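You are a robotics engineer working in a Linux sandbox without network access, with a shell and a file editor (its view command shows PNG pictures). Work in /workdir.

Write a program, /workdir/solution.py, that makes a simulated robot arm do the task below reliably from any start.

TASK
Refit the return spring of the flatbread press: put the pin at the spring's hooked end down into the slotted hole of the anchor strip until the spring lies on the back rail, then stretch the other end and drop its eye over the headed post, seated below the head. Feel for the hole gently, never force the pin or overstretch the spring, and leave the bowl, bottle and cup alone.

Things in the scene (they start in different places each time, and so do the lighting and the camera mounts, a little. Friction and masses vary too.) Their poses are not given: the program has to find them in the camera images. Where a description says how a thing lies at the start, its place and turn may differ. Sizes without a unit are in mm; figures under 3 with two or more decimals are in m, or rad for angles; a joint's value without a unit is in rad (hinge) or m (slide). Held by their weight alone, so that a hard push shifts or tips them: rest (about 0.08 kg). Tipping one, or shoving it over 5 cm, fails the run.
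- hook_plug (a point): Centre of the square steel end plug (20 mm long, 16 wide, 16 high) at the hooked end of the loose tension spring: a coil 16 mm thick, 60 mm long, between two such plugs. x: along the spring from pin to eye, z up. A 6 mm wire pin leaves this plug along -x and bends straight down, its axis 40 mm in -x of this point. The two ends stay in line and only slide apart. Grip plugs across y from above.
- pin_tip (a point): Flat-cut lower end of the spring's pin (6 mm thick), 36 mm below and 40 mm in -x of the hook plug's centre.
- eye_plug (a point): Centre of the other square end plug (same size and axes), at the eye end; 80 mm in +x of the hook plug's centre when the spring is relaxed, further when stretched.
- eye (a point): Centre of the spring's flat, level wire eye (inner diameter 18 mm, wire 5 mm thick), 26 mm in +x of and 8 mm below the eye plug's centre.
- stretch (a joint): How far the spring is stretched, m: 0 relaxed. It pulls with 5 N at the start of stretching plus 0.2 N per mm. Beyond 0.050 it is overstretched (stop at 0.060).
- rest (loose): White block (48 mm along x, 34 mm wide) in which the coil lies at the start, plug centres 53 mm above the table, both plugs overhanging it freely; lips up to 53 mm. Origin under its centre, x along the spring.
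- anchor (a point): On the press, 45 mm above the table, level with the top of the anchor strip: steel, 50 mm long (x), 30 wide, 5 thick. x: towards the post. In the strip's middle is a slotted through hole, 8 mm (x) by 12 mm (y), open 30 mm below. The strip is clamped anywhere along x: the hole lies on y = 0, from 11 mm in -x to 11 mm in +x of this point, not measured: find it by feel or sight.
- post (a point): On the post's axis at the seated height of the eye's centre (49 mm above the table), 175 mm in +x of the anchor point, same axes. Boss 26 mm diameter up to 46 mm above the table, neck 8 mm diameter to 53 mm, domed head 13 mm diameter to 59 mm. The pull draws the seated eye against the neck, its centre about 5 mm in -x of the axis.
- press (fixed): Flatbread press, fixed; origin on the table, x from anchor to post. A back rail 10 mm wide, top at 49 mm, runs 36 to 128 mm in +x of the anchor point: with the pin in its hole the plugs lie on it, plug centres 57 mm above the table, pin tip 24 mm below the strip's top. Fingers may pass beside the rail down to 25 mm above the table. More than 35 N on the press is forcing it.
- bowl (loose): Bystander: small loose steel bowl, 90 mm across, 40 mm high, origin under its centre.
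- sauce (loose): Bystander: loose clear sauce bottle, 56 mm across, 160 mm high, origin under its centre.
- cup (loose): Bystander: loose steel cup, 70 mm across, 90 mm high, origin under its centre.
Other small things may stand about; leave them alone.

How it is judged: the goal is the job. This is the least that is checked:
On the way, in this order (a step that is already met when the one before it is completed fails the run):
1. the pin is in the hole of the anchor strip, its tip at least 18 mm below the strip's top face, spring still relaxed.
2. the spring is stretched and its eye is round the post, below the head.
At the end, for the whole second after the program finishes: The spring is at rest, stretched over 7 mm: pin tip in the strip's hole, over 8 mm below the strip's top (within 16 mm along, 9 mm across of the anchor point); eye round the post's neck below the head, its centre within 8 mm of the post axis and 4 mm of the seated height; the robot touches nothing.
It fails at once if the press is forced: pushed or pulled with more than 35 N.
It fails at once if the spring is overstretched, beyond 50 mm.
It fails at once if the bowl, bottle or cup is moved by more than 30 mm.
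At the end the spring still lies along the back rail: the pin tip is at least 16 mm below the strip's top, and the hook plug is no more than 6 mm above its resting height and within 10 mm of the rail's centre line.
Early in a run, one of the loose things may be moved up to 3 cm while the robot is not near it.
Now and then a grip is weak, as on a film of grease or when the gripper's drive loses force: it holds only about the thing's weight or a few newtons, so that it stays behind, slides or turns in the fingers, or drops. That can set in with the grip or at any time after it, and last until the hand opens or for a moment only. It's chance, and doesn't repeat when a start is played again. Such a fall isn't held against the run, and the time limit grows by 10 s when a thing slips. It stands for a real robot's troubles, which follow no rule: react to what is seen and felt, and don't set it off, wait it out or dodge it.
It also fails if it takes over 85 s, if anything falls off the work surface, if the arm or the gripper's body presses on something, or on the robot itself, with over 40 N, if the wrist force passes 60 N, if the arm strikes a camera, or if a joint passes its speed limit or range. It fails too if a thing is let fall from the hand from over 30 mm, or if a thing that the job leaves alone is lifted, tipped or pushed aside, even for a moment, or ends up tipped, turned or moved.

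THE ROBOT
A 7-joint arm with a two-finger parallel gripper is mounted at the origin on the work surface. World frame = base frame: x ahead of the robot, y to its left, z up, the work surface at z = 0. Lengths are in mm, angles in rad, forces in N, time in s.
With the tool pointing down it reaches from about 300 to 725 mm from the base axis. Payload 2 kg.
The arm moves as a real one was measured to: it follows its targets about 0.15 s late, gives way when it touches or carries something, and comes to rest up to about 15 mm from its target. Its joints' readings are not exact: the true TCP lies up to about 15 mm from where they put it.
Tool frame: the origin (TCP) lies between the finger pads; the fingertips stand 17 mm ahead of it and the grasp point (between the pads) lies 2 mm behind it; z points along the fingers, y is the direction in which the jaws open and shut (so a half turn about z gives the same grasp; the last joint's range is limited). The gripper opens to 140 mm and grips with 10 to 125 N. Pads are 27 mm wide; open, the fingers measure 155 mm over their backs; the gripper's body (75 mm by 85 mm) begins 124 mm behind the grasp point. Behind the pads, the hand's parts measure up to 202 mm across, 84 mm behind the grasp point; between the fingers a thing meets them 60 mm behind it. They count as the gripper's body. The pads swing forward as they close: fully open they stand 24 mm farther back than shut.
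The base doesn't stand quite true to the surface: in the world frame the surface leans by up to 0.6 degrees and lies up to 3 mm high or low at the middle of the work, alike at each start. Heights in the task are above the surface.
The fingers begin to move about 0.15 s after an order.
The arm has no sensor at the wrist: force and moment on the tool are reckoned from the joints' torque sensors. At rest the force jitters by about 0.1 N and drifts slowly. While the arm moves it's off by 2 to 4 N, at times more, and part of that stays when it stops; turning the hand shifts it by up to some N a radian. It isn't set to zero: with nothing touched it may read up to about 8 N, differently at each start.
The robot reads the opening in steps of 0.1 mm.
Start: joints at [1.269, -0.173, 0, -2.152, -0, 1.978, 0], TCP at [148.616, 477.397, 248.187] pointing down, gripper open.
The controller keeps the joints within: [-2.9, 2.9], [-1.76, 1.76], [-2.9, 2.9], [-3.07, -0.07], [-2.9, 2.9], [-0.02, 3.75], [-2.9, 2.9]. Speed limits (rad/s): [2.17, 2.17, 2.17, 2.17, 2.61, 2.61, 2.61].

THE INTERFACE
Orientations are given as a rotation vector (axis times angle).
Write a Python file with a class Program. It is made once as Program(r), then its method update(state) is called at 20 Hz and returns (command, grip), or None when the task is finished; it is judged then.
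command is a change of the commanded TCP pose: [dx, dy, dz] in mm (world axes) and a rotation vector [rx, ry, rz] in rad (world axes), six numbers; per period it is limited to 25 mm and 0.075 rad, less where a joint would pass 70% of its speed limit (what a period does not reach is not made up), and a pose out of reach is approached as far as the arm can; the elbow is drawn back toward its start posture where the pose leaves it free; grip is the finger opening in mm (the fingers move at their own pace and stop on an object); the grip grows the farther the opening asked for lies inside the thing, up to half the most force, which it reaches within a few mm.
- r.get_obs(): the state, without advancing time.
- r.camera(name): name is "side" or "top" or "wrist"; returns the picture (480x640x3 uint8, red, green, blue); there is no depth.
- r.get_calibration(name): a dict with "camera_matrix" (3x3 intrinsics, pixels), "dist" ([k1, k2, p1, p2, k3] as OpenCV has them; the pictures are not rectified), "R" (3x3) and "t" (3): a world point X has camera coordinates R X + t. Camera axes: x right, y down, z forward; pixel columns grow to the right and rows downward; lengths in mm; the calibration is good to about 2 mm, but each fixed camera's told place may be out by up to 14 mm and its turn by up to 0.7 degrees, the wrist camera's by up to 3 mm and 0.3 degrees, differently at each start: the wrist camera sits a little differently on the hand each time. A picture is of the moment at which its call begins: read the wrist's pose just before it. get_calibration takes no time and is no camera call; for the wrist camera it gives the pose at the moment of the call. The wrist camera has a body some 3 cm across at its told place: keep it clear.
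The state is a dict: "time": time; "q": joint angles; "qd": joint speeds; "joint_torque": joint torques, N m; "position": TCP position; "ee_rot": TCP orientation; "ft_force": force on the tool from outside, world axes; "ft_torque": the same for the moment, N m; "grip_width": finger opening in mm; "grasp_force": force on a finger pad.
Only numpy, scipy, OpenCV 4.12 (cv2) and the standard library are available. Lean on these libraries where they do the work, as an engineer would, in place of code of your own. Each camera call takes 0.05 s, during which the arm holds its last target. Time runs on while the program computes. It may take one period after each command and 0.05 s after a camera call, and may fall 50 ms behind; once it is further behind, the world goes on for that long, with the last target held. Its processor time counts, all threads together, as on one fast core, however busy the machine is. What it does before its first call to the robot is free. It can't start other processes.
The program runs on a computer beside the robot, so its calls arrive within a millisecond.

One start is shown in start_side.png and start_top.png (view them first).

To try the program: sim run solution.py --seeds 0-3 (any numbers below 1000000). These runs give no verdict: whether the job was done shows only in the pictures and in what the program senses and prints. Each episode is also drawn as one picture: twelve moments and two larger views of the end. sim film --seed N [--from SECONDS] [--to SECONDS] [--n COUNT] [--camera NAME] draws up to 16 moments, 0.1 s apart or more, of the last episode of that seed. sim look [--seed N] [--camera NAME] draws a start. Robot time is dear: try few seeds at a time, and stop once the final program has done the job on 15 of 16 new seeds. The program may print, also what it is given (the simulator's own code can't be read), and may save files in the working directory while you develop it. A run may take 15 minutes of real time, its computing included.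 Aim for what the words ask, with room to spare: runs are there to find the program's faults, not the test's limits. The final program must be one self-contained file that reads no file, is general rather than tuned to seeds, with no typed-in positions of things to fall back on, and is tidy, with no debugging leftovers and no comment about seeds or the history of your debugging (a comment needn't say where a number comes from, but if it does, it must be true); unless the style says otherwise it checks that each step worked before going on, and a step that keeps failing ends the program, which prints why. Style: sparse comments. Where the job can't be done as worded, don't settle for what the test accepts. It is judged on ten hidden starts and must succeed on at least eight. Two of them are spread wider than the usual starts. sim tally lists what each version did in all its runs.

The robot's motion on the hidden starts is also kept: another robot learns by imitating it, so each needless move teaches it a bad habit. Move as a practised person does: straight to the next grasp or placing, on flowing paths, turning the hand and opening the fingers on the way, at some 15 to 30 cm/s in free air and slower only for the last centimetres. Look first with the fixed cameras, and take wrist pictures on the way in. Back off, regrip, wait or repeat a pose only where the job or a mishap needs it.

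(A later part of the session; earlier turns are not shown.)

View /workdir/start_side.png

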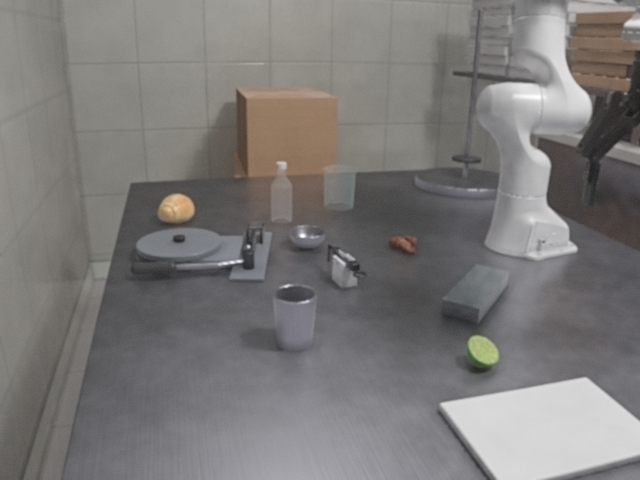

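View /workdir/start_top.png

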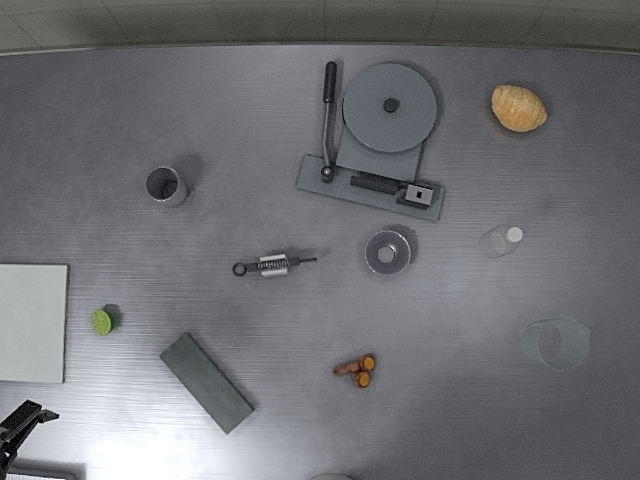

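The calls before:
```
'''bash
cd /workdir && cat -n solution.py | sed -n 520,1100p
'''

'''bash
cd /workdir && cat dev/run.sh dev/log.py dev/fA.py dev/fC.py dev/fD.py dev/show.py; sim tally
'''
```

```text
   520	
   521	
   522	class GiveUp(Exception):
   523	    """The job cannot go on."""
   524	
   525	
   526	class Program:
   527	    def __init__(self, r):
   528	        self.r = r
   529	        self.arm = None
   530	        self.mount = np.eye(4)  # correction of the wrist camera's told place
   531	        self.press = None
   532	        self.spring = None  # pose of the spring where it lies
   533	        self.rest = None  # pose of the spring in its rest
   534	        self.held = None  # pose of the spring in the hand
   535	        self.on_side = None  # the spring's model while it lies on its side
   536	        self.pinned = self.press_seen = self.hole_seen = False
   537	        self.rail = 0.0  # height of the rail as felt, above where it was seen
   538	        self.free_force = np.zeros(3)
   539	        self.next_look = 0.0
   540	        self.doubts = 0
   541	        self.steps = self.job()
   542	
   543	    def update(self, state):
   544	        self.arm = self.arm or Arm(state)
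   545	        self.arm.sense(state)
   546	        try:
   547	            next(self.steps)
   548	        except StopIteration:
   549	            return None
   550	        except GiveUp as reason:
   551	            print("Stopped:", reason)
   552	            return None
   553	        return self.arm.command()
   554	
   555	    def job(self):
   556	        out_of_sight = self.arm.hand
   557	        self.calibrate_wrist_camera()
   558	        self.survey()
   559	        for _ in range(ATTEMPTS):
   560	            try:
   561	                if self.on_side is not None:
   562	                    yield from self.stand_upright()
   563	                yield from self.pick()
   564	                if not self.pinned:
   565	                    yield from self.insert()
   566	                yield from self.hook()
   567	            except Mishap as mishap:
   568	                self.report(mishap)
   569	                yield from self.set_down()
   570	            yield from self.let_go()
   571	            where = self.find_below()
   572	            if where == "hooked":
   573	                self.report("the spring is refitted")
   574	                return
   575	            if where is None:
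   576	                self.report("the spring is not under the hand; looking from above")
   577	                yield from self.travel(out_of_sight, out_of_sight[2, 3] - 60)
   578	                self.survey()
   579	        raise GiveUp(f"the spring is not fitted after {ATTEMPTS} attempts")
   580	
   581	    def report(self, message):
   582	        print(f"{self.arm.time:.1f} s: {message}")
   583	
   584	    # ---- looking
   585	
   586	    def take(self, camera):
   587	        calibration = self.r.get_calibration(camera)
   588	        view = View(self.r.camera(camera), calibration)
   589	        self.arm.sense(self.r.get_obs())
   590	        self.next_look = self.arm.time + 0.14
   591	        return view
   592	
   593	    def look_due(self):
   594	        return self.arm.time >= self.next_look
   595	
   596	    def wrist_view(self):
   597	        self.arm.sense(self.r.get_obs())
   598	        hand, width = self.arm.hand, self.arm.width
   599	        view = self.take("wrist")
   600	        view.from_world = view.from_world @ hand @ self.mount @ inv(hand)
   601	        view.hide(hand, finger_hulls(max(width, 15)))
   602	        return view, hand
   603	
   604	    def calibrate_wrist_camera(self):
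   605	        hand = self.arm.hand
   606	        prior = Estimate(hand, 0.0, spread(1.5, 1.5, .002, .003, 0))
   607	        pads, found = self.take("wrist").fit(pad_model(self.arm.width), prior, reaches=(10, 6, 3, 2))
   608	        if found > 0.4:
   609	            self.mount = inv(hand) @ pads.T
   610	
   611	    def survey(self):
   612	        """Find the spring, and the press if it is not yet known, with the top camera."""
   613	        view = self.take("top")
   614	        spring, found = find_from_above(view, SPRING_ON_REST[::2], SPRING_ON_REST, (-40, 0), REST_HEIGHT)
   615	        self.on_side, self.pinned = None, False
   616	        if self.rest is not None:
   617	            for model in SPRING_ON_SIDE:
   618	                fallen, share = find_from_above(view, model[::2], model, (-40, 0), 16)
   619	                if share > found:
   620	                    spring, found, self.on_side = fallen, share, model
   621	        if found < 0.6:
   622	            raise GiveUp("the top camera does not show the spring")
   623	        self.spring = spring.T
   624	        if self.press is None:
   625	            self.press, found = find_from_above(view, UPPER_PRESS[::2], PRESS, (85, -60), 0, 8)
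   626	            if found < 0.45:
   627	                raise GiveUp("the top camera does not show the press")
   628	
   629	    def fit_lying(self, view, T, search):
   630	        """Fit the lying spring near pose T; returns its pose, or None."""
   631	        in_rest = self.on_side is None
   632	        model = SPRING if in_rest else self.on_side
   633	        tilt = 0.0005 if in_rest else 0.04
   634	        spring, found = view.fit(model, Estimate(T, 0.0, spread(3, 2, tilt, .02, 0)))
   635	        if search or found < 0.7:
   636	            guesses = [raised(T, z) @ pose(yaw=turn) for z in (-10, 0, 10) for turn in (-.06, 0, .06)]
   637	            hit, = view.search((SPRING_ON_REST if in_rest else model)[::2], guesses, T[2, 3], 64, 2)
   638	            spring, found = view.fit(model, Estimate(hit, 0.0, spread(10, 8, tilt, .06, 0)))
   639	        if found > (0.6 if in_rest else 0.45) and view.share_in_sight(model, spring.T) > 0.6:
   640	            return spring.T
   641	        return None
   642	
   643	    def track_spring(self, seen):
   644	        """Update the pose of the lying spring; returns whether its pose is known."""
   645	        ends = apply(inv(self.arm.hand) @ self.spring, [(-100, 0, 0), (30, 0, 0)])
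   646	        if not self.look_due() or ends[:, 0].min() < -170 or np.abs(ends[:, 1]).max() > 110:
   647	            return seen
   648	        view, _ = self.wrist_view()
   649	        if self.pinned:
   650	            spring = self.fit_pinned(view, self.spring, 0.01)
   651	            spring = spring if view.coil(spring, 0) > 0.08 else None
   652	        else:
   653	            spring = self.fit_lying(view, self.spring, not seen)
   654	        if spring is not None:
   655	            self.spring = spring
   656	        return spring is not None
   657	
   658	    def track_press(self, view):
   659	        if view.share_in_sight(PRESS, self.press.T) < 0.2:
   660	            return
   661	        press, found = view.fit(PRESS, self.press.blurred(spread(1, .3, .0003, .002, 0)))
   662	        strip = view.support(STRIP, press.T, press.slide)
   663	        doubtful = found < 0.5 or (strip < 0.4 and view.share_in_sight(STRIP, press.T) > 0.5)
   664	        if not self.pinned and (doubtful or not self.press_seen):
   665	            guesses = [raised(self.press.T, z) for z in (-5, 0, 5)]
   666	            T, = view.search(PRESS[::2], guesses, 40, 46, 2, self.press.slide)
   667	            press, found = view.fit(PRESS, Estimate(T, self.press.slide, spread(10, 4, .006, .03, 1)))
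   668	            strip = view.support(STRIP, press.T, press.slide)
   669	            if found < 0.6 or np.sqrt(press.cov[0, 0] + press.cov[1, 1]) > 1.2:
   670	                found = 0
   671	        self.hole_seen = found > 0.5 and strip > 0.5
   672	        if found > 0.5:
   673	            self.press, self.press_seen = press, True
   674	
   675	    def watch(self, stretch=None):
   676	        """Check the grip and follow the press; a stretched spring is checked by feel alone."""
   677	        if self.arm.width < EMPTY:
   678	            raise Mishap("the spring has left the fingers")
   679	        if not self.look_due():
   680	            return
   681	        view, hand = self.wrist_view()
   682	        if stretch is None:
   683	            self.doubts = self.doubts + 1 if self.has_slipped(view, hand) else 0
   684	            if self.doubts > 1:
   685	                raise Mishap("the spring has moved in the fingers")
   686	        if self.doubts:
   687	            self.next_look = 0.0
   688	            return
   689	        view.hide(hand @ self.held, spring_hulls(stretch or 0))
   690	        self.track_press(view)
   691	
   692	    def has_slipped(self, view, hand):
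   693	        T = hand @ self.held
   694	        if view.support(BEND, T, within=2) > 0.5:
   695	            return False
   696	        as_held = view.support(SPRING, T, within=1)
   697	        spring, found = self.find_in_hand(view, hand)
   698	        slip = to_twist(inv(T) @ spring.T)
   699	        moved = abs(slip[4]) > 0.04 or np.linalg.norm(slip[:3]) > 1.5
   700	        return as_held < 0.25 or (moved and found > as_held + 0.08)
   701	
   702	    def find_in_hand(self, view, hand):
   703	        loose = np.diag(np.square([2, .5, 2, .002, .08, .01, 1e-5]))
   704	        turned = [hand @ self.held @ pose(pitch=-a) for a in (-.1, 0, .1, .2, .3, .42, .55, .7, .85, 1)]
   705	        return best(view.fit(SPRING, Estimate(T, 0.0, loose), reaches=(7, 3, 2)) for T in turned)
   706	
   707	    def find_below(self):
   708	        """After letting go: is the spring "hooked", or "lying" where it can be gripped again?"""
   709	        view, _ = self.wrist_view()
   710	        if self.on_side is not None:
   711	            return None
   712	        if not self.pinned:
   713	            spring = self.fit_lying(view, self.spring, True)
   714	            if spring is None:
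   715	                return None
   716	            self.spring = spring
   717	            return "lying"
   718	
   719	        self.track_press(view)
   720	        stretch = POST[0] - 5 - LENGTH - self.press.slide
   721	        hooked = view.coil(self.pinned_pose(self.rail, stretch=stretch), stretch - 1)
   722	        swings = np.arange(-.3, .3, .015)
   723	        relaxed = np.array([view.coil(self.pinned_pose(self.rail, 0, swing), 0) for swing in swings])
   724	        if max(hooked, relaxed.max()) < 0.1:
   725	            return None
   726	        if hooked > relaxed.max():
   727	            return "hooked"
   728	        swing = np.average(swings, weights=(relaxed - 0.6 * relaxed.max()).clip(0))
   729	        self.spring = self.fit_pinned(view, self.pinned_pose(self.rail, 0, swing), 0.04)
   730	        return "lying"
   731	
   732	    def fit_pinned(self, view, T, turn):
   733	        """Fit the relaxed spring near T, free mainly to turn about its pin."""
   734	        about_pin = np.eye(7)
   735	        about_pin[1, 5], about_pin[2, 4] = -PIN_TIP[0], PIN_TIP[0]
   736	        cov = about_pin @ spread(1, .5, turn / 2, turn, 0) @ about_pin.T
   737	        return view.fit(SPRING, Estimate(T, 0.0, cov))[0].T
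   738	
   739	    # ---- geometry
   740	
   741	    def pinned_pose(self, lift=0.0, tilt=0.0, swing=0.0, stretch=0.0, aside=(0, 0)):
   742	        """The spring with its pin in line with the hole, turned about the hole's middle."""
   743	        hole = (self.press.slide + aside[0], aside[1], PIVOT + lift)
   744	        plug_centre = (stretch - PIN_TIP[0], 0, PLUG_HEIGHT - PIVOT)
   745	        return self.press.T @ pose(hole, swing, -tilt) @ pose(plug_centre)
   746	
   747	    def laid_swing(self):
   748	        """With the strip far forward, the relaxed eye has to lie beside the post's head."""
   749	        gap = POST[0] - LENGTH - self.press.slide
   750	        return np.sqrt(max(22 ** 2 - gap ** 2, 0)) / LENGTH
   751	
   752	    def holding(self, spring):
   753	        return spring @ inv(self.held)
   754	
   755	    def eye_at(self, height, dx=0.0, dy=0.0):
   756	        """Hand pose that stretches the pinned spring to bring its eye to the post."""
   757	        run, rise = POST[0] + dx - self.press.slide, height - PIVOT
   758	        above = PLUG_HEIGHT + EYE[2] - PIVOT
   759	        length = np.sqrt(run ** 2 + rise ** 2 - above ** 2)
   760	        tilt = np.arctan2(rise, run) - np.arctan2(above, length)
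   761	        return self.holding(self.pinned_pose(self.rail, tilt, dy / run, length - LENGTH))
   762	
   763	    def on_press(self, point, hand=None):
   764	        """A point of the held spring in the press's frame."""
   765	        hand = self.arm.hand if hand is None else hand
   766	        return apply(inv(self.press.T) @ hand @ self.held, point)
   767	
   768	    def stretch(self, hand=None):
   769	        in_hole = (PIN_TIP[0], 0, PIVOT - PLUG_HEIGHT)
   770	        return self.on_press(in_hole, hand)[0] - self.press.slide - 1
   771	
   772	    def pull(self):
   773	        return (self.free_force - self.arm.force) @ self.press.T[:3, 0]
   774	
   775	    # ---- moving
   776	
   777	    def move(self, *legs):
   778	        for overtime in self.arm.glide(*legs):
   779	            yield
   780	            if overtime >= 0:
   781	                return
   782	
   783	    def travel(self, T, height):
   784	        """Up to `height`, over to T and down or up to it, in one flowing move."""
   785	        here = from_coordinates(self.arm.reference)
   786	        up, over = (raised(X, max(height - X[2, 3], 0)) for X in (here, T))
   787	        rise, cross = (0.4 + np.linalg.norm(difference(*pair)[:3]) / 230 for pair in ((up, here), (over, up)))
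   788	        yield from self.move((lambda: up, 0, rise), (lambda: over, 0.6 * rise, cross),
   789	                             (lambda: T, 0.6 * rise + 0.8 * cross, 0.4 + (over[2, 3] - T[2, 3]) / 150))
   790	
   791	    def lower_to(self, T, limit=6):
   792	        """Move slowly to T, stopping early if the hand meets a firm support."""
   793	        free = self.arm.force[2]
   794	        for overtime in self.arm.glide((lambda: T, 0, 0.4 + np.linalg.norm(self.arm.miss(T)) / 50)):
   795	            yield
   796	            if self.arm.force[2] > free + limit:
   797	                self.arm.reference = coordinates(self.arm.hand)
   798	                return
   799	            if overtime > 0.2:
   800	                return
   801	
   802	    def let_go(self):
   803	        arm = self.arm
   804	        arm.opening, arm.load = OPEN, np.zeros(3)
   805	        deadline = arm.time + 1
   806	        while arm.width < 20:
   807	            if arm.time > deadline:
   808	                raise GiveUp("the fingers do not open")
   809	            yield
   810	        above = raised(arm.hand, 50)
   811	        yield from self.move((lambda: above, 0, 0.7))
   812	
   813	    # ---- the steps
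   814	
   815	    def pick(self):
   816	        """Come down on the eye plug, steering by the wrist camera, and grip it."""
   817	        arm = self.arm
   818	        arm.opening, arm.focus = OPEN, np.zeros(3)
   819	        told = self.spring
   820	
   821	        def grasp():
   822	            if self.on_side is None:
   823	                return self.spring @ GRIP
   824	            return pose(self.spring[:3, 3], yaw_of(self.spring)) @ SIDE_GRIP
   825	
   826	        hover = np.clip(arm.hand[2, 3] - grasp()[2, 3], 40, 85 if self.on_side is None else 125)
   827	        descent, seen = Descent(hover), False
   828	        duration = max(0.5, np.linalg.norm(arm.miss(raised(grasp(), hover))) / 180)
   829	        for overtime in arm.glide((lambda: raised(grasp(), hover), 0, duration)):
   830	            miss = arm.miss(grasp())
   831	            floor = max(1.5 * (np.hypot(*miss[:2]) - 5), 0 if seen else min(hover, 60))
   832	            arm.reference[2] += descent.sink(floor) - hover
   833	            yield
   834	            if seen and descent.height < 1 and (np.abs(miss) < (1.2, 1.5, 4)).all():
   835	                break
   836	            if overtime > 4:
   837	                raise Mishap("the hand does not get to the spring")
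   838	            if descent.height > 6:
   839	                seen = self.track_spring(seen)
   840	
   841	        self.free_force = arm.force
   842	        arm.opening = SHUT
   843	        deadline, width = arm.time + 1, arm.width
   844	        while arm.time < deadline and (arm.width > OPEN - 10 or abs(arm.width - width) > 2):
   845	            width = arm.width
   846	            yield
   847	        if not EMPTY < arm.width < 19:
   848	            raise Mishap("the fingers did not close on the plug")
   849	        self.held = from_coordinates(coordinates(inv(arm.hand) @ self.spring) * (1, 0, 1, 0, 1, 0))
   850	        self.doubts = 0
   851	        if self.on_side is not None:
   852	            return
   853	        view, hand = self.wrist_view()
   854	        spring, found = view.fit(SPRING, Estimate(hand @ self.held, 0.0, spread(1.5, .7, .002, .005, 0)))
   855	        if found > 0.5:
   856	            self.held = inv(hand) @ spring.T
   857	        if not self.pinned:
   858	            self.rest = self.spring
   859	        if not self.press_seen:
   860	            self.press.T = pose(self.spring[:3, 3] - told[:3, 3]) @ self.press.T
   861	
   862	    def insert(self):
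   863	        """Carry the spring over, feel the pin into the hole and lower until the rail bears."""
   864	        arm = self.arm
   865	        arm.focus = apply(self.held, PIN_TIP)
   866	        aside = np.zeros(2)
   867	
   868	        def goal(tip_height=0.0):
   869	            return self.holding(self.pinned_pose(PIN_DEPTH + tip_height, 0, self.laid_swing(), 0, aside))
   870	
   871	        hover, lifted = 28, raised(arm.hand, 56)
   872	        duration = max(0.9, np.linalg.norm(arm.miss(goal(hover))) / 140)
   873	        legs = [(lambda: lifted, 0, 0.75), (lambda: goal(hover), 0.45, duration)]
   874	        for next_try in (1.3, 0), (-1.3, 0), (2.6, 0), (-2.6, 0), (0, 3), (0, -3), None:
   875	            tip = yield from self.lower_pin(legs, goal, hover)
   876	            if tip < 7 - PIN_DEPTH:
   877	                self.rail = tip + PIN_DEPTH
   878	                return
   879	            if self.pinned:
   880	                raise Mishap("the pin stopped short in the hole")
   881	            if next_try is None:
   882	                raise Mishap("the pin does not find the hole")
   883	            self.report("the pin met the strip; feeling beside")
   884	            hover = max(tip + 3, 4)
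   885	            lifted, aside[:] = goal(hover), next_try
   886	            legs = [(lambda: lifted, 0, 0.25), (lambda: goal(hover), 0.2, 0.25)]
   887	
   888	    def lower_pin(self, legs, goal, hover):
   889	        """Sink as the pin comes into line; returns the tip's height over the strip at first touch."""
   890	        arm = self.arm
   891	        descent, forces, steady, in_line = Descent(hover), [], 0, False
   892	        for overtime in arm.glide(*legs):
   893	            miss = arm.miss(goal())
   894	            off = max(abs(miss[0]), abs(miss[1]) / 3) if self.hole_seen else 8
   895	            steady = steady + 1 if off < 0.6 + 0.2 * max(overtime - 1, 0) else 0
   896	            in_line = in_line or (descent.height < 8 and steady > 2)
   897	            tip = self.on_press(PIN_TIP)[2] - STRIP_TOP
   898	            if in_line:
   899	                descent.sink(-PIN_DEPTH - 7, 40 if tip < -2 and descent.height > -17 else 15)
   900	            elif overtime > -0.5:
   901	                descent.sink(max(6, 2.5 * off))
   902	            arm.reference[2] += descent.height - hover
   903	            yield
   904	            if not in_line:
   905	                forces.append(arm.force)
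   906	            else:
   907	                self.free_force = np.median(forces[-8:], axis=0)
   908	                self.pinned = tip < -6
   909	                if arm.force[2] > self.free_force[2] + 3.5:
   910	                    return self.on_press(PIN_TIP)[2] - STRIP_TOP
   911	                if tip < -PIN_DEPTH - 5:
   912	                    raise Mishap("the spring did not come to rest on the rail")
   913	            if overtime > 9:
   914	                raise Mishap("the pin does not come into line with the hole")
   915	            self.watch()
   916	
   917	    def hook(self):
   918	        """Raise the eye end, stretch, lower the eye over the head and let the post take the pull."""
   919	        arm = self.arm
   920	        arm.focus = apply(self.held, EYE)
   921	        swing = yaw_of(inv(self.press.T) @ arm.hand @ self.held)
   922	        tilted = (lambda: self.holding(self.pinned_pose(self.rail, 0.11, swing)), 0, 0.55)
   923	        lead_in, begin, duration = [tilted], 0.4, 0.9
   924	        for dx, dy in (0, 0), (-2, 0), (2, 0), (0, 2.5), (0, -2.5):
   925	            def above():
   926	                return self.eye_at(EYE_CLEAR, dx, dy)
   927	
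   928	            def in_line(overtime):
   929	                return overtime > 2 or overtime > -0.15 and np.hypot(*arm.miss(above())[:2]) < 1.2
   930	
   931	            def seated(overtime):
   932	                low = self.on_press(EYE)[2] - self.rail < POST[2] - 1.2
   933	                return low or overtime > 0.15 or arm.force[2] > self.free_force[2] + 5
   934	
   935	            yield from self.move_stretched([*lead_in, (above, begin, duration)], in_line)
   936	            yield from self.move_stretched([(lambda: self.eye_at(POST[2] - 3, dx, dy), 0, 0.9)], seated)
   937	            height = self.on_press(EYE)[2] - self.rail
   938	            if height < POST[2] + 2.5:
   939	                break
   940	            self.report("the eye met the head; feeling beside")
   941	            lead_in, begin, duration = [], 0, 0.5
   942	        else:
   943	            back = [(lambda: self.eye_at(EYE_CLEAR), 0, 0.5), (tilted[0], 0.5, 0.9)]
   944	            yield from self.move_stretched(back, lambda overtime: overtime > 0.2)
   945	            raise Mishap("the eye does not go over the post")
   946	
   947	        load = arm.load
   948	        for overtime in arm.glide((lambda: self.eye_at(height, -5), 0, 0.45)):
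   949	            arm.load = load * ease(-overtime / 0.35)
   950	            yield
   951	            if overtime > 0.15:
   952	                break
   953	        if self.on_press(EYE)[0] < POST[0] - 10:
   954	            raise Mishap("the post does not take the pull")
   955	
   956	    def move_stretched(self, legs, done):
   957	        arm, slack = self.arm, 0
   958	        for overtime in arm.glide(*legs):
   959	            planned = self.stretch(from_coordinates(arm.reference))
   960	            arm.load = -self.press.T[:3, 0] * (5 * ease(planned / 6) + 0.2 * max(planned, 0))
   961	            yield
   962	            stretch = self.stretch()
   963	            slack = slack + 1 if stretch > 8 and self.pull() < 2.5 else 0
   964	            if slack > 2:
   965	                raise Mishap("the spring does not pull")
   966	            if stretch > 46:
   967	                raise Mishap("the hand has gone too far")
   968	            if done(overtime):
   969	                return
   970	            self.watch(max(stretch, 0))
   971	
   972	    # ---- after a mishap
   973	
   974	    def set_down(self):
   975	        """Give a spring that is still in the fingers a support, so that it can be let go."""
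   976	        arm = self.arm
   977	        arm.load = np.zeros(3)
   978	        if not EMPTY < arm.width < 19 or self.on_side is not None:
   979	            return
   980	        if not self.pinned:
   981	            spring, _ = self.find_in_hand(*self.wrist_view())
   982	            tip = apply(inv(self.press.T) @ spring.T, PIN_TIP) - (self.press.slide, 0, STRIP_TOP)
   983	            self.pinned = np.hypot(*tip[:2]) < 8 and tip[2] < -6
   984	        if not self.pinned:
   985	            yield from self.return_to_rest()
   986	        elif self.stretch() < 5:
   987	            yield from self.lower_to(self.holding(self.pinned_pose(self.rail, 0, self.laid_swing())))
   988	
   989	    def return_to_rest(self):
   990	        """Stand the pin of a drooping spring on the table, and swing the coil down into the rest."""
   991	        arm = self.arm
   992	        arm.focus = np.zeros(3)
   993	        home = self.holding(self.rest)
   994	        if np.linalg.norm(arm.miss(home)[:2]) > 15:
   995	            reach = np.hypot(PIN_TIP[0], PIN_TIP[2])
   996	            standing = np.arcsin(REST_HEIGHT / reach)
   997	
   998	            def swung(angle):
   999	                return self.holding(self.rest @ pose(reach * np.array(
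  1000	                    [np.cos(angle) - np.cos(standing), 0, np.sin(angle) - np.sin(standing)])))
  1001	
  1002	            high = raised(home, reach + 10)
  1003	            yield from self.travel(high, high[2, 3])
  1004	            if arm.width < EMPTY:
  1005	                return
  1006	            spring, _ = self.find_in_hand(*self.wrist_view())
  1007	            tip = apply(spring.T, PIN_TIP) - spring.T[:3, 3]
  1008	            angle = max(np.arcsin(-tip[2] / reach), standing)
  1009	            yield from self.travel(raised(swung(angle), 15), high[2, 3])
  1010	            arm.opening = LIGHT
  1011	            for step in np.arange(angle, standing + 0.05, -0.25):
  1012	                yield from self.lower_to(swung(step), 10)
  1013	        arm.opening = LIGHT
  1014	        yield from self.lower_to(home, 10)
  1015	
  1016	    def stand_upright(self):
  1017	        """Put a fallen spring back in its rest and turn its pin down between the pads."""
  1018	        arm = self.arm
  1019	        yield from self.pick()
  1020	        home = self.holding(self.rest)
  1021	        yield from self.travel(raised(home, 25), home[2, 3] + 50)
  1022	        if arm.width < EMPTY:
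  1023	            raise Mishap("the spring has left the fingers")
  1024	        yield from self.lower_to(home)
  1025	        self.on_side, self.spring = None, self.rest
  1026	        yield from self.let_go()
  1027	
  1028	        astride = self.rest @ pose((PIN_TIP[0], 0, -12))
  1029	        yield from self.travel(raised(astride, 45), astride[2, 3] + 65)
  1030	        yield from self.lower_to(astride)
  1031	        for opening in np.r_[np.linspace(OPEN, 6.5, 20), np.full(5, 6.5)]:
  1032	            arm.opening = opening
  1033	            yield
  1034	        yield from self.let_go()
```

```text
cd /workdir; cat solution.py dev/log.py $2 > dev/all.py; sim run dev/all.py --seeds $1 | grep -v -e drawn -e printed: | sed 's/peaks (.*limit)://'

import pickle as _pk, sys as _sys
_Base = Program
_N=[];_pics=[]
class _Robot:
    def __init__(s, r): s.r=r
    def __getattr__(s, k): return getattr(s.r, k)
    def camera(s, n):
        st=s.r.get_obs(); c=s.r.get_calibration(n); im=s.r.camera(n); _pics.append((n,st,c,cv2.cvtColor(im,cv2.COLOR_RGB2GRAY))); return im
_fit=View.fit
def _logfit(v,model,prior,**kw):
    e,f=_fit(v,model,prior,**kw);fr=_sys._getframe(1);nm=fr.f_code.co_name
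    if nm[0]=='<': nm='multi'
    st=_pics[-1][1]
    _N.append((nm,len(_pics)-1,model,v.from_world,from_twist(np.r_[st['position'],st['ee_rot']])@FLIP,e.T.copy(),e.slide,f));return e,f
View.fit=_logfit
FAULT=None
class Program(_Base):
    def __init__(s, r):
        np.set_printoptions(suppress=True,precision=2,linewidth=200)
        _Base.__init__(s, _Robot(r)); s.L=[]; s.mem={};_N.clear();_pics.clear()
    def phase(s):
        g=s.steps;n=[]
        while g is not None: n.append(g.gi_code.co_name);g=g.gi_yieldfrom
        return '/'.join(n[1:])
    def update(s, st):
        try: out=_Base.update(s, st)
        except Exception:
            import traceback; traceback.print_exc(); out=None
        a=s.arm;ph=s.phase()
        if out is not None and FAULT: out=FAULT(s,st,ph,out)
        err=difference(from_coordinates(a.expected),a.hand);err[:3]+=np.cross(err[3:],a.hand[:3,:3]@a.focus)
        s.L.append(dict(st=st,t=a.time,phase=ph,ref=a.reference.copy(),hand=a.hand.copy(),bias=a.trim.copy(),err=err,F=a.force,M=st['ft_torque'],w=a.width,
           press=(s.press.T.copy(),s.press.slide) if s.press else None, held=s.held,out=out))
        if out is None:
            k=int(abs([p for p in _pics if p[0]=='top'][0][2]['t'][0])*1000)
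            _pk.dump((s.L,_N,_pics),open(f'/workdir/data/r{k}.pkl','wb'))
            tips=[(l['t'],apply(inv(l['press'][0])@l['hand']@l['held'],PIN_TIP)-[l['press'][1],0,45]) for l in s.L if l['phase'].startswith('insert')]
            ent=[p for t,p in tips[25:] if -1<p[2]<3]
            print('log',k,'h %.1f rail %.1f'%(s.press.slide,s.rail),'held',coordinates(s.held)[:3] if s.held is not None else None,'entry',np.mean(ent,0)[:2] if ent else None,'gmin',min([l['st']['grasp_force'] for l in s.L if l['phase'][:4] in('inse','hook')] or [0]))
        return out

def FAULT(s,st,ph,out):   # stays behind at the first lift
    m=s.mem
    if ph.startswith('insert'): m.setdefault('t',st['time'])
    if 't' in m and not m.get('done'):
        if out[1]>30: m['done']=1
        else: return out[0],17
    return out

def FAULT(s,st,ph,out):   # slips out while stretching
    m=s.mem
    if ph.startswith('hook') and s.stretch()>14: m.setdefault('t',st['time'])
    if 't' in m and st['time']<m['t']+.25: return out[0],17.5
    return out

_pp=_Base.pinned_pose;_ea=_Base.eye_at
_Base.pinned_pose=lambda s,lift=0.,tilt=0.,swing=0.,stretch=0.,aside=(0,0): _pp(s,lift,tilt,swing,stretch,np.add(aside,(2.4*isinstance(aside,np.ndarray),0)))
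_Base.eye_at=lambda s,h,dx=0.,dy=0.: _ea(s,h,dx+(4.5 if dx>-4 else 0),dy)
import sys,pickle;sys.path.insert(0,'dev')
from all import *
from t1 import big,draw
np.set_printoptions(suppress=True,precision=1,linewidth=220,floatmode='fixed',sign=' ')
L,N,P=pickle.load(open(f'data/r{sys.argv[1]}.pkl','rb'));mode=sys.argv[2]
P=[(*p[:3],cv2.cvtColor(p[3],cv2.COLOR_GRAY2RGB)) for p in P]
D=np.array([1,1,1,57.3,57.3,57.3])
t0,t1=(float(sys.argv[3]),float(sys.argv[4])) if len(sys.argv)>4 else (0,999)
if 'n' in mode:
  for name,i,ph,C,H,T,sl,f in N:
    if t0<=P[i][1]['time']<=t1: print(i,'%.2f'%P[i][1]['time'],name,np.array2string(coordinates(inv(H)@T if name in('pick','multi') else T)*D,precision=2),'%.1f %.2f'%(sl,f))
if 'l' in mode:
  for l in L:
    if not t0<=l['t']<=t1: continue
    s=''
    if l['held'] is not None:
        R=l['press'][0][:3,:3];S=inv(l['press'][0])@l['hand']@l['held']
        s='tip%s eye%s p%.1f'%(apply(S,PIN_TIP)-[l['press'][1],0,45],apply(S,EYE)-POST,coordinates(S)[4]*57.3)
    R=l['hand'][:3,:3];r6=np.kron(np.eye(2),R)
    print('%.2f'%l['t'],l['phase'][:12],'e',l['err']@r6*D,'b',l['bias']@r6*D,'F',l['F']@R,'My%.2f'%(l['M']@R)[1],'w%.1f g%.0f'%(l['w'],l['st']['grasp_force']),s)
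if 'i' in mode:
  ids=[int(x) for x in sys.argv[5].split(',')];out=[]
  for i in ids:
    g=big(P[i][3])
    sel={}
    for n in N:
        if n[1]==i and (n[0]!='multi' or n[-1]>sel.get('multi',[0])[-1]): sel[n[0]]=n
    for name,j,ph,C,H,T,sl,f in sel.values():
        if j==i:
            v=View(P[i][3],P[i][2]);v.from_world=C;P[i][0]=='wrist' and v.hide(H,finger_hulls(max(15,P[i][1]['grip_width'])))
            draw(v,g,ph,Estimate(T,sl,0))
    out.append(g[:,280:920])
  while len(out)%3: out.append(out[0]*0)
  cv2.imwrite('/tmp/z.png',np.vstack([np.hstack(out[i:i+3]) for i in range(0,len(out),3)]))
versions 1-2: 3 runs
version 3, dev/cap.py: 12 runs, on seeds 2-13; peak wrist force 0 N, highest fall 0 mm, largest shift of a thing to be left alone 0 mm
version 4, dev/all.py: 1 runs, on seeds 3; peak wrist force 26 N, highest fall 0 mm, largest shift of a thing to be left alone 0 mm
version 5, dev/ex2.py: 3 runs, on seeds 1-2,6; peak wrist force 2 N, highest fall 0 mm, largest shift of a thing to be left alone 0 mm
version 6, dev/all.py: 1 runs, on seeds 3; peak wrist force 3 N, highest fall 0 mm, largest shift of a thing to be left alone 0 mm
version 7, dev/all.py: 1 runs, on seeds 3; peak wrist force 13 N, highest fall 0 mm, largest shift of a thing to be left alone 0 mm
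version 8, dev/all.py: 1 runs, on seeds 3; peak wrist force 3 N, highest fall 0 mm, largest shift of a thing to be left alone 0 mm
version 9, dev/all.py: 1 runs, on seeds 3; peak wrist force 13 N, highest fall 0 mm, largest shift of a thing to be left alone 0 mm
version 10, dev/all.py: 6 runs, on seeds 4-9; peak wrist force 13 N, highest fall 0 mm, largest shift of a thing to be left alone 0 mm
version 11, dev/all.py: 6 runs, on seeds 6-11; peak wrist force 13 N, highest fall 0 mm, largest shift of a thing to be left alone 0 mm
version 12, dev/all.py: 1 runs, on seeds 12; peak wrist force 12 N, highest fall 38 mm, largest shift of a thing to be left alone 3 mm
version 13, dev/all.py: 1 runs, on seeds 13; peak wrist force 16 N, highest fall 4 mm, largest shift of a thing to be left alone 0 mm
version 14, dev/all.py: 1 runs, on seeds 0; peak wrist force 12 N, highest fall 0 mm, largest shift of a thing to be left alone 0 mm
The program as it stands hasn't run.
```

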